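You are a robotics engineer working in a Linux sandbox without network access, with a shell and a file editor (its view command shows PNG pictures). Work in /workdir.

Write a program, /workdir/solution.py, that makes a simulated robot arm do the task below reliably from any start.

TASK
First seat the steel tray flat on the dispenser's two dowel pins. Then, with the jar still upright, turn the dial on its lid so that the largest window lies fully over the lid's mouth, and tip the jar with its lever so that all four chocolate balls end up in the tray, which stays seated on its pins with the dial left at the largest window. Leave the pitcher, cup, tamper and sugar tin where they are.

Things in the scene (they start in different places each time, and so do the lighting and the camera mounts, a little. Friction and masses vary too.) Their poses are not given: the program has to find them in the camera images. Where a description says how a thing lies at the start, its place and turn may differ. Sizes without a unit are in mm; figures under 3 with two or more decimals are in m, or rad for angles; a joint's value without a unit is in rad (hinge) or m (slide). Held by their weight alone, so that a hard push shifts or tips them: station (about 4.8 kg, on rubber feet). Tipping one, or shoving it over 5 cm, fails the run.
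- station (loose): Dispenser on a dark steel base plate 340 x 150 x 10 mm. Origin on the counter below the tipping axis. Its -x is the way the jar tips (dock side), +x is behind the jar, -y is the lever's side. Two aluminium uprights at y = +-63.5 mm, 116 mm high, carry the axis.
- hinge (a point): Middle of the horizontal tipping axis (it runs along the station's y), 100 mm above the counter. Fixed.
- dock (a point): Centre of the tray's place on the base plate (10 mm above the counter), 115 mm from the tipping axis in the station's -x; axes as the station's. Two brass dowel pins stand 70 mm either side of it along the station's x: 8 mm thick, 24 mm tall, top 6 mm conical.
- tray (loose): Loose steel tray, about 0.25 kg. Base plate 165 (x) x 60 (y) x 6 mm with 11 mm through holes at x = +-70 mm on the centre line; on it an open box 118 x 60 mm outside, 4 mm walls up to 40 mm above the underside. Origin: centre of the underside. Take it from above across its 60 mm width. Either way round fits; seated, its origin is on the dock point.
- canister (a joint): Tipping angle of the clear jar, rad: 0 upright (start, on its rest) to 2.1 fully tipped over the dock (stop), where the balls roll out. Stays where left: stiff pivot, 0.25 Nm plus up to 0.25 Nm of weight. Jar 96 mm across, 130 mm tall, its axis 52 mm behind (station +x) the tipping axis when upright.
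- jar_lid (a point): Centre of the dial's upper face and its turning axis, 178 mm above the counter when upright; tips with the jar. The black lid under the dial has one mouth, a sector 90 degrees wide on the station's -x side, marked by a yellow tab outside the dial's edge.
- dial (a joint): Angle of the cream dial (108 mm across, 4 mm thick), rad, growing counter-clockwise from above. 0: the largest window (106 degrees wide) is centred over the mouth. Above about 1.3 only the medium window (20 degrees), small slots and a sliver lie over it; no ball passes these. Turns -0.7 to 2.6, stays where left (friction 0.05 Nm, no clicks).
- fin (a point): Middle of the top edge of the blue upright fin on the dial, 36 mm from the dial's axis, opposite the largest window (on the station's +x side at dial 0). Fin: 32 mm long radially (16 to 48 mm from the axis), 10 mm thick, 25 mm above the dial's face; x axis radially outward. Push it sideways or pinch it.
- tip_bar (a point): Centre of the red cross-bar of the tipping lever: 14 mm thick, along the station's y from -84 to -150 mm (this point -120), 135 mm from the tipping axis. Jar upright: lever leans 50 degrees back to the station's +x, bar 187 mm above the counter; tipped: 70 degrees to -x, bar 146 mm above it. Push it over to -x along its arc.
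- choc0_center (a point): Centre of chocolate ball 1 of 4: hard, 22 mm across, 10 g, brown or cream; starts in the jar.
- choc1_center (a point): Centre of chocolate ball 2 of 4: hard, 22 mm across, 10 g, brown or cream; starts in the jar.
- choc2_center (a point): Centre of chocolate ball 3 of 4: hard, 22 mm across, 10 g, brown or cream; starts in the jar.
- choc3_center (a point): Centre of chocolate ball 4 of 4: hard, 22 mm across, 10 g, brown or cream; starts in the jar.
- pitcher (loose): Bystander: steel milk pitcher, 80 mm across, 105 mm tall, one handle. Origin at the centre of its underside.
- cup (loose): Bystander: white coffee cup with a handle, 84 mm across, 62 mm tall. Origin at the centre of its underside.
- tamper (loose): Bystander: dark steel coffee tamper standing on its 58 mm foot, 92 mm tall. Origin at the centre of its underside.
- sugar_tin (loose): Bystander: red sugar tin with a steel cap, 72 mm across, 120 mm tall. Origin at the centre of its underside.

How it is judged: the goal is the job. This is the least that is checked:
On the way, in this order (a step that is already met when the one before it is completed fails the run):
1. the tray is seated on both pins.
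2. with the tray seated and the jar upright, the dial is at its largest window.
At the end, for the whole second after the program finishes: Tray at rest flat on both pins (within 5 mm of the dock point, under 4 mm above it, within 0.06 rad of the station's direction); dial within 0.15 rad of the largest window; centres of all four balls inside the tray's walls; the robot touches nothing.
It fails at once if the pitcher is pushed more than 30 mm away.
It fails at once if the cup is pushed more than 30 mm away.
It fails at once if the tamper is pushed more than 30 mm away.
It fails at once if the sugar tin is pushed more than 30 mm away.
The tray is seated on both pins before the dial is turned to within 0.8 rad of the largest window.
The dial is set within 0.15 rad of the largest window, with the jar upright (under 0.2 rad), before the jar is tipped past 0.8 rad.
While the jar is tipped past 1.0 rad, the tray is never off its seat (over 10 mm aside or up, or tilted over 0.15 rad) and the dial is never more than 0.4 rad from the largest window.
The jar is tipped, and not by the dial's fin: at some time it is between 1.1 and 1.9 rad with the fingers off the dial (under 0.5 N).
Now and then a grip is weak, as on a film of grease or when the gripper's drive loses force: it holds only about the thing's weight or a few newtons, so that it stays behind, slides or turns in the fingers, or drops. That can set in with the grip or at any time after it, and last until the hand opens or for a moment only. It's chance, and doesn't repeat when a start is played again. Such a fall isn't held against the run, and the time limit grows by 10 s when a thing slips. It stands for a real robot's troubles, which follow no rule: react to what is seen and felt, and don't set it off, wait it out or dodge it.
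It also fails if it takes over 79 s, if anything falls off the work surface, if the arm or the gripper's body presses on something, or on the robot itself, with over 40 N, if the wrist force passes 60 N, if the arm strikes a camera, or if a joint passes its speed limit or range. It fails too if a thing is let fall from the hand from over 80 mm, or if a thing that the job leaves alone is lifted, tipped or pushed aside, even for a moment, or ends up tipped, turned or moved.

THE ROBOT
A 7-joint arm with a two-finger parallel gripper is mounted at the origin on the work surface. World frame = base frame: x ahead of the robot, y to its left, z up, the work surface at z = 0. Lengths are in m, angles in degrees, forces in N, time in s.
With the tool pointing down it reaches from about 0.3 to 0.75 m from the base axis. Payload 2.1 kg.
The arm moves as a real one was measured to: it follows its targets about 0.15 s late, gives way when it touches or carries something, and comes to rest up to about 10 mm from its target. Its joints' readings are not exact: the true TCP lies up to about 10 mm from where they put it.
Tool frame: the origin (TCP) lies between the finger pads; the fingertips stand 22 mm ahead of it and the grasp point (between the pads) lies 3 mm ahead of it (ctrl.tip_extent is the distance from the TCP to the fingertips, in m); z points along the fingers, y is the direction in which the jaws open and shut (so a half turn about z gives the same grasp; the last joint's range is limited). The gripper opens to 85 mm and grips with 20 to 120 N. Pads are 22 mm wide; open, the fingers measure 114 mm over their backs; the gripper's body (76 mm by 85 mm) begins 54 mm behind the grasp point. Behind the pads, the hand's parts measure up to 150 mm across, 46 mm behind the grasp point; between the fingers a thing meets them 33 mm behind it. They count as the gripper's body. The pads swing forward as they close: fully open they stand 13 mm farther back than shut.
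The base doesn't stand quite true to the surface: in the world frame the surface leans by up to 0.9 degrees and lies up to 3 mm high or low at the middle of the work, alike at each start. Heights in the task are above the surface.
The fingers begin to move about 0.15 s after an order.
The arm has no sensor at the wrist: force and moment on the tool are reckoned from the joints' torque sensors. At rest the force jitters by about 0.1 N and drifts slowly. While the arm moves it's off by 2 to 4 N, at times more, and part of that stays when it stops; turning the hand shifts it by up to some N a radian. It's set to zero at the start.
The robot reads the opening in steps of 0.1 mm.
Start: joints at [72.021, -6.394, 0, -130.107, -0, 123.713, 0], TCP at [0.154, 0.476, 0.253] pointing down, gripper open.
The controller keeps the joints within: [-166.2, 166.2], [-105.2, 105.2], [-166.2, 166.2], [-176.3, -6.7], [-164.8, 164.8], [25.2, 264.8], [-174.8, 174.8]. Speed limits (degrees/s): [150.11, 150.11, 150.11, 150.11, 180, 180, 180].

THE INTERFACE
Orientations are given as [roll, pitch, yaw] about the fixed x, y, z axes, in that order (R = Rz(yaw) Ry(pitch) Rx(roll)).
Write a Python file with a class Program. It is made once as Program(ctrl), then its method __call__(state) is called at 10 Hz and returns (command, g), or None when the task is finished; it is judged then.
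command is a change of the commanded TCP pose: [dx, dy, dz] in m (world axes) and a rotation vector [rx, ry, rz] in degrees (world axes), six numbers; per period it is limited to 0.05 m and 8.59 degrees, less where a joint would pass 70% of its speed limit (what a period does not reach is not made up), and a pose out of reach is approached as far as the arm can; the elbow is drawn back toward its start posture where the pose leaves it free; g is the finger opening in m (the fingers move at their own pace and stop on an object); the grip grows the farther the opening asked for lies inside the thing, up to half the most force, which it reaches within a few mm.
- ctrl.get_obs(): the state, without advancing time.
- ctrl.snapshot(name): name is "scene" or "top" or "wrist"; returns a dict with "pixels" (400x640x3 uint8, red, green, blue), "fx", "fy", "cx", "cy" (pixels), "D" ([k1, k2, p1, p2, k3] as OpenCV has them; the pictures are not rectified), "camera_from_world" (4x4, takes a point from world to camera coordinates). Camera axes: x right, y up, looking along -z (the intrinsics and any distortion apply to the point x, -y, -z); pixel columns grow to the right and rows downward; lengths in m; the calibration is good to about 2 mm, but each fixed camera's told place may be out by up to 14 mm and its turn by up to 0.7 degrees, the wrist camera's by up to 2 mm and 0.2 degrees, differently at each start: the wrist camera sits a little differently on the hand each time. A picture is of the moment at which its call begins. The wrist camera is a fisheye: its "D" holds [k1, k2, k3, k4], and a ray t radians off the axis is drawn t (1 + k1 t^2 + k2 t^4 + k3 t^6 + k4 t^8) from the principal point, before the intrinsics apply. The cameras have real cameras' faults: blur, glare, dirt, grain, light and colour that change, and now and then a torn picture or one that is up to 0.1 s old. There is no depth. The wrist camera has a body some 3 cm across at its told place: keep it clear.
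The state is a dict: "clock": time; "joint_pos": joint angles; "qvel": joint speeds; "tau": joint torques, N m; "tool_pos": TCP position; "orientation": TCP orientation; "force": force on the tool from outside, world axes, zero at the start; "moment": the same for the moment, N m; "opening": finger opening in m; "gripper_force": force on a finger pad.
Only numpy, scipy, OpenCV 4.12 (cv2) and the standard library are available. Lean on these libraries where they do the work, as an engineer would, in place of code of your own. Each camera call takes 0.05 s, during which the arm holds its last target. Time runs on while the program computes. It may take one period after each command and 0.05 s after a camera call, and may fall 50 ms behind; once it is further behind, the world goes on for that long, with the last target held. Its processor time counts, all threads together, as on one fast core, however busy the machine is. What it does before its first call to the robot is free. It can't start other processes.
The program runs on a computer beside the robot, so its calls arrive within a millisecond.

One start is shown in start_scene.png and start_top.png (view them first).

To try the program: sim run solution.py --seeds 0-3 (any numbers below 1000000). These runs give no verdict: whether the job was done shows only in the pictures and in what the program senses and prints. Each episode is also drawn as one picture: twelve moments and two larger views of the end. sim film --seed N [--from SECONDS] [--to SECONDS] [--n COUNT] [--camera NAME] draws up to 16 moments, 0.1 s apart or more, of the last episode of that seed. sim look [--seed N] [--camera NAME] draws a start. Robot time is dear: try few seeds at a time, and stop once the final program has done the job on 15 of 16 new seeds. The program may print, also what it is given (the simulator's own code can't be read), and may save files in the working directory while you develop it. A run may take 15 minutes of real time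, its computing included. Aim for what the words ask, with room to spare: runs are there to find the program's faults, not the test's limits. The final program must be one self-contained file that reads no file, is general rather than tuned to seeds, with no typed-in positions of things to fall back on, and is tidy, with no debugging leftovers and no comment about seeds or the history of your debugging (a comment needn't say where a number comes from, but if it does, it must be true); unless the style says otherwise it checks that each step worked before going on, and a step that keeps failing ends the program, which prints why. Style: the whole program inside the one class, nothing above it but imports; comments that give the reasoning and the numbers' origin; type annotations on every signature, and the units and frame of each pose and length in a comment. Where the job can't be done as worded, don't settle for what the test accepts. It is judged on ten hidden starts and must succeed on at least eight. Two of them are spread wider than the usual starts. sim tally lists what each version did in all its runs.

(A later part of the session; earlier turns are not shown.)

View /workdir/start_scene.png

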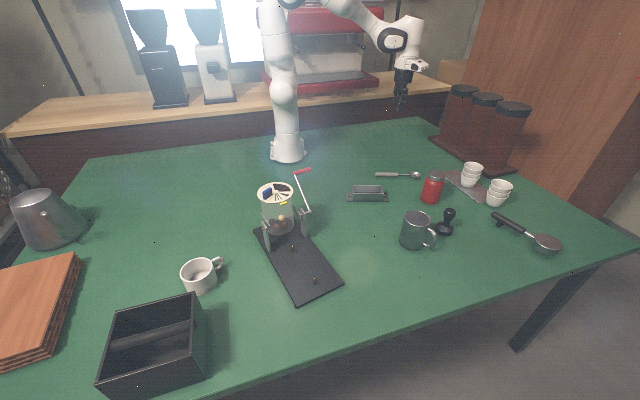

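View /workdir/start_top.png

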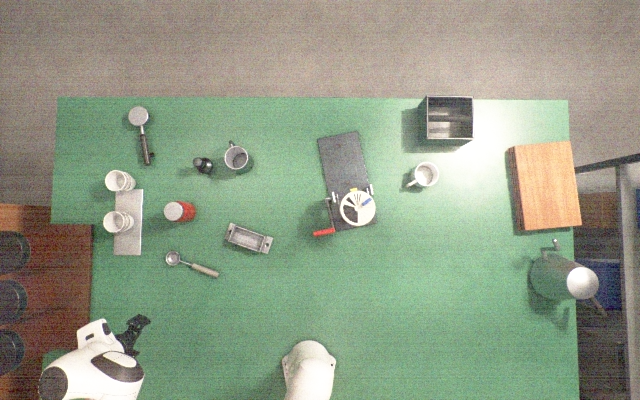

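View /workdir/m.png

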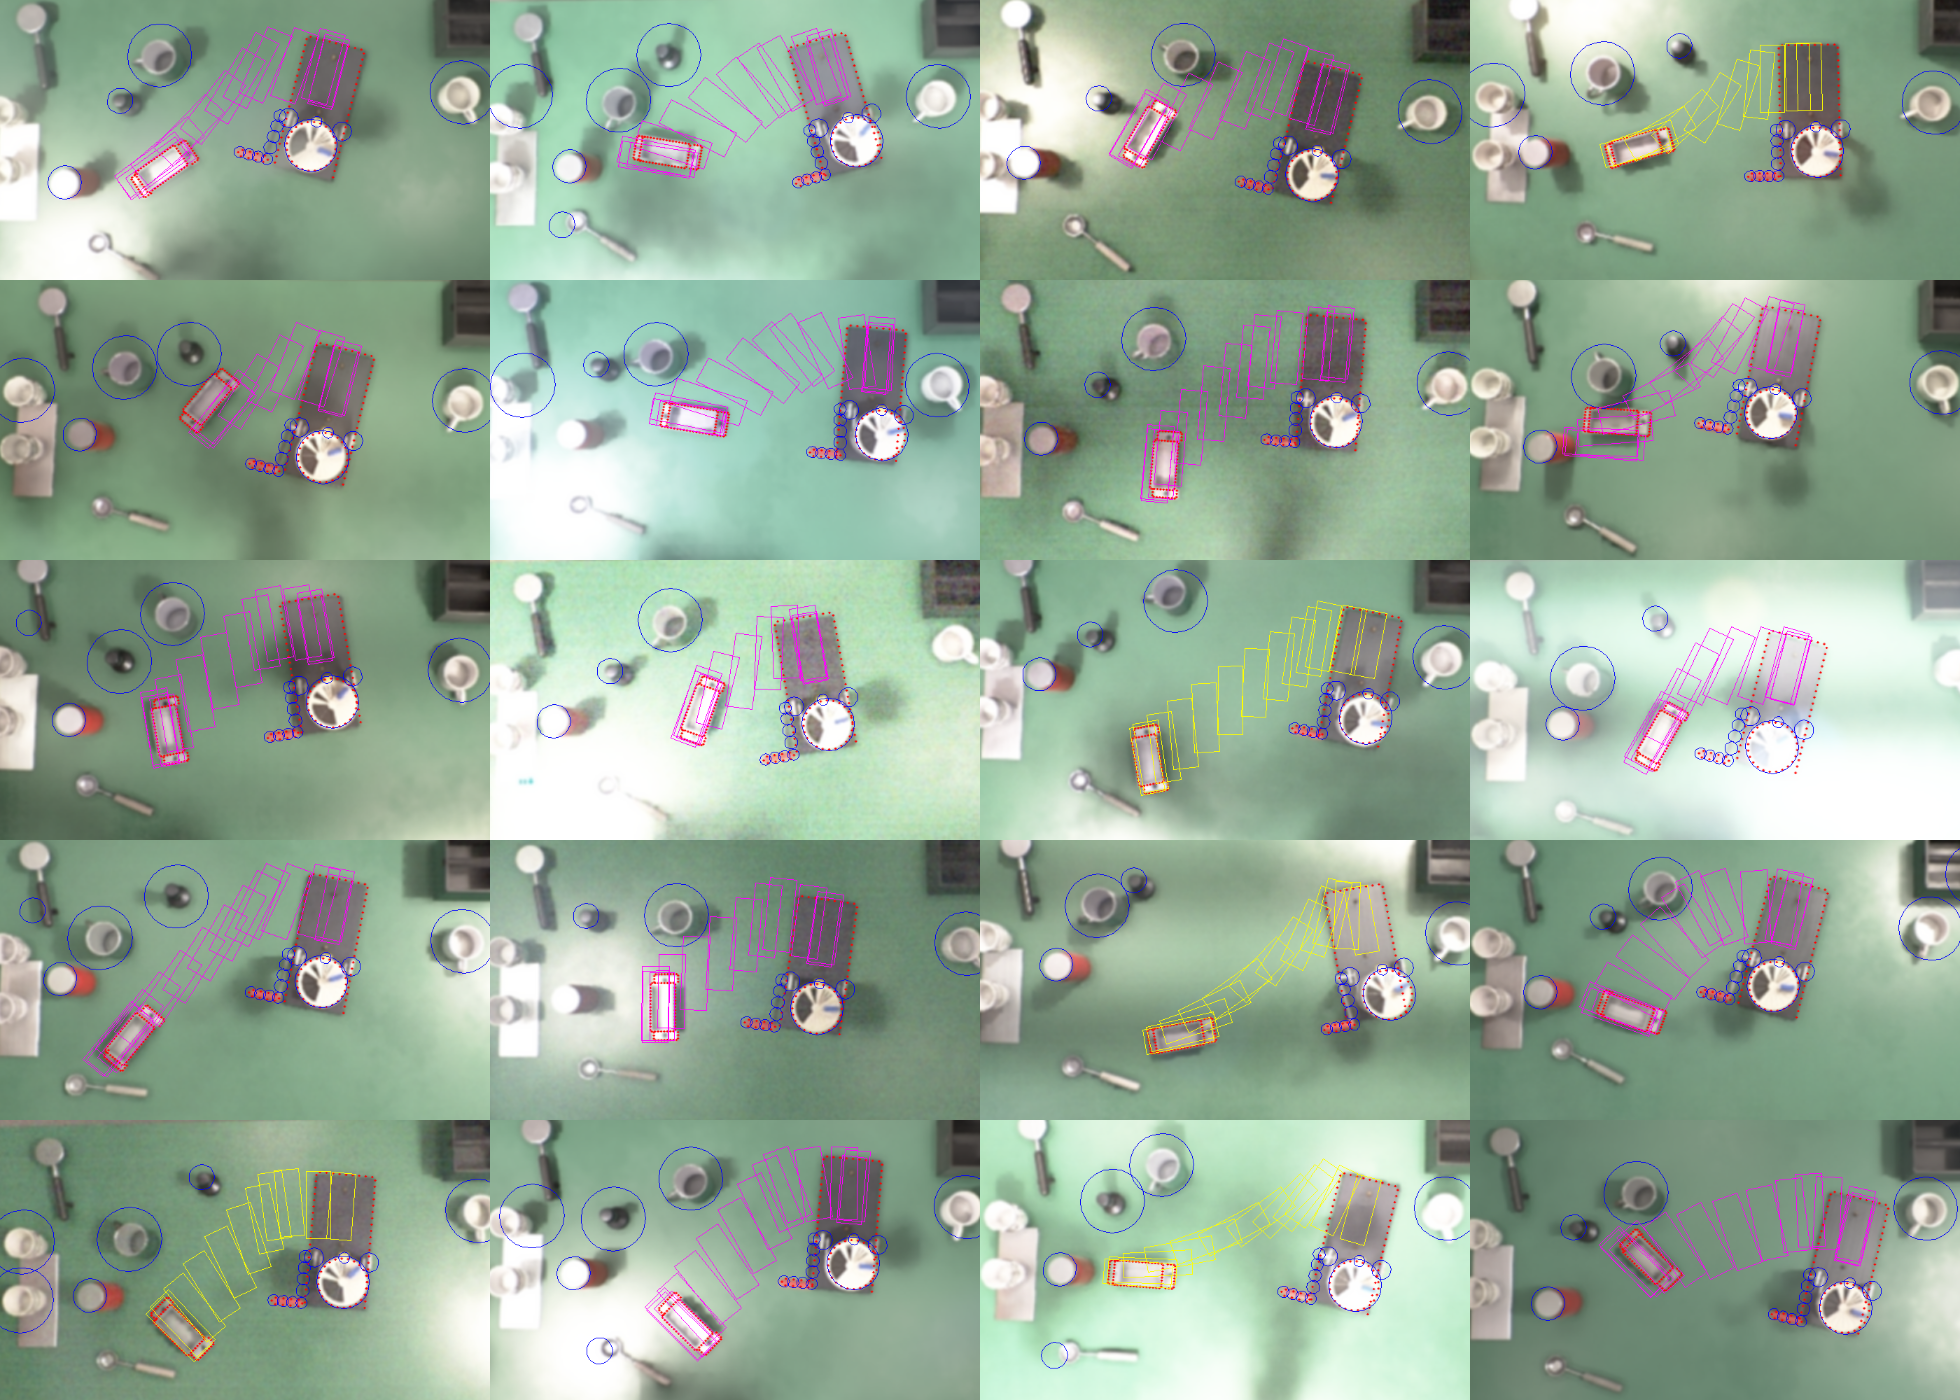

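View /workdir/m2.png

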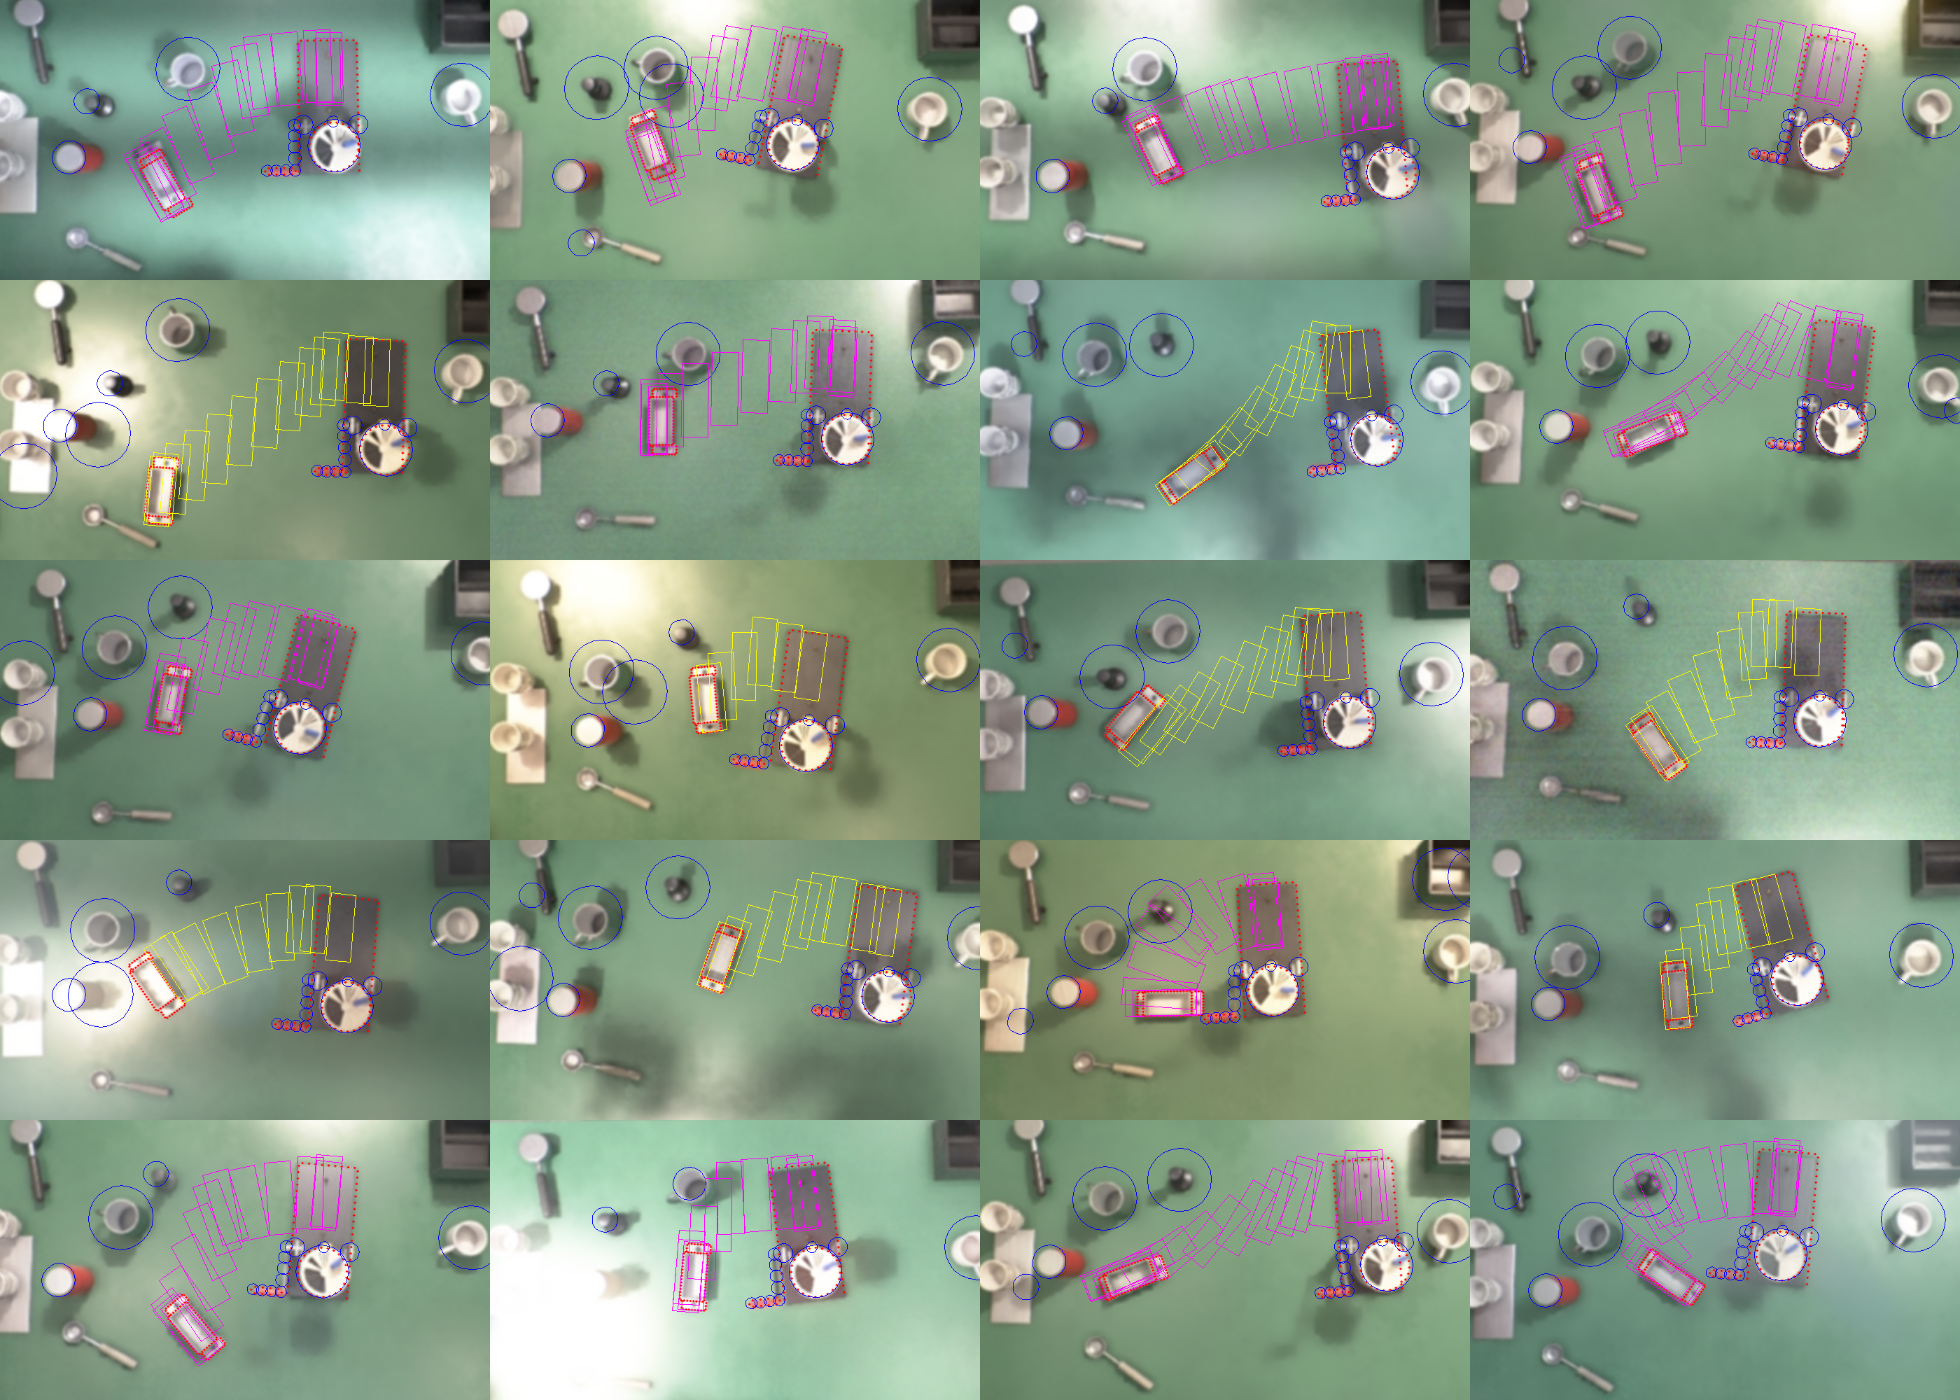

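```bash
cd /workdir; time sim run dev.py --seeds 3
```

```text
seed 3: ran (18.87 s, 0.92 s of it while the program computed)
  peaks (forces smoothed over 0.04 s; joint_speed as a share of its limit): {'wrist_N': 16.91, 'joint_speed': 0.53}
  printed:
    data/r1563719_7041.pkl
        4.5 [9] station_shape 0.36 [ 563.2 -129.7   -0.1] [  -0.02    2.16 -177.16]
        4.5 [9] station_shape 0.53 [ 562.3 -128.7    8.9] [   1.12    0.1  -177.53]
        8.4 [12] tray_shape 0.74 [519.3 315.9   5.3] [  0.05  -0.6  -72.69]
        8.4 [12] tray_shape 0.47 [511.4 340.9   4.6] [ -0.16   0.32 -73.05]
       10.5 [15] tray_shape 0.58 [515.6 319.7   4.6] [  0.3   -1.28 -72.35]
     12.5 s: the tray is not between the fingers
       15.5 [18] tray_shape 0.21 [535.6 322.8   7.3] [ -0.57   0.62 -73.06]
       15.5 [18] tray_shape 0.20 [519.9 316.4   3.1] [  0.21   0.31 -73.47]
       17.3 [21] tray_shape 0.31 [528.9 318.2  11.8] [ -0.5    0.32 -73.93]
       17.3 [21] tray_shape 0.18 [525.3 316.9   9.9] [ -0.95  -0.08 -77.04]
     17.3 s: stopping: the wrist camera does not find the tray standing upright
seed 3 drawn, picture: /workdir/pics/film_2_3.png
1 run

real	0m30.647s
user	0m0.039s
sys	0m0.004s
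```

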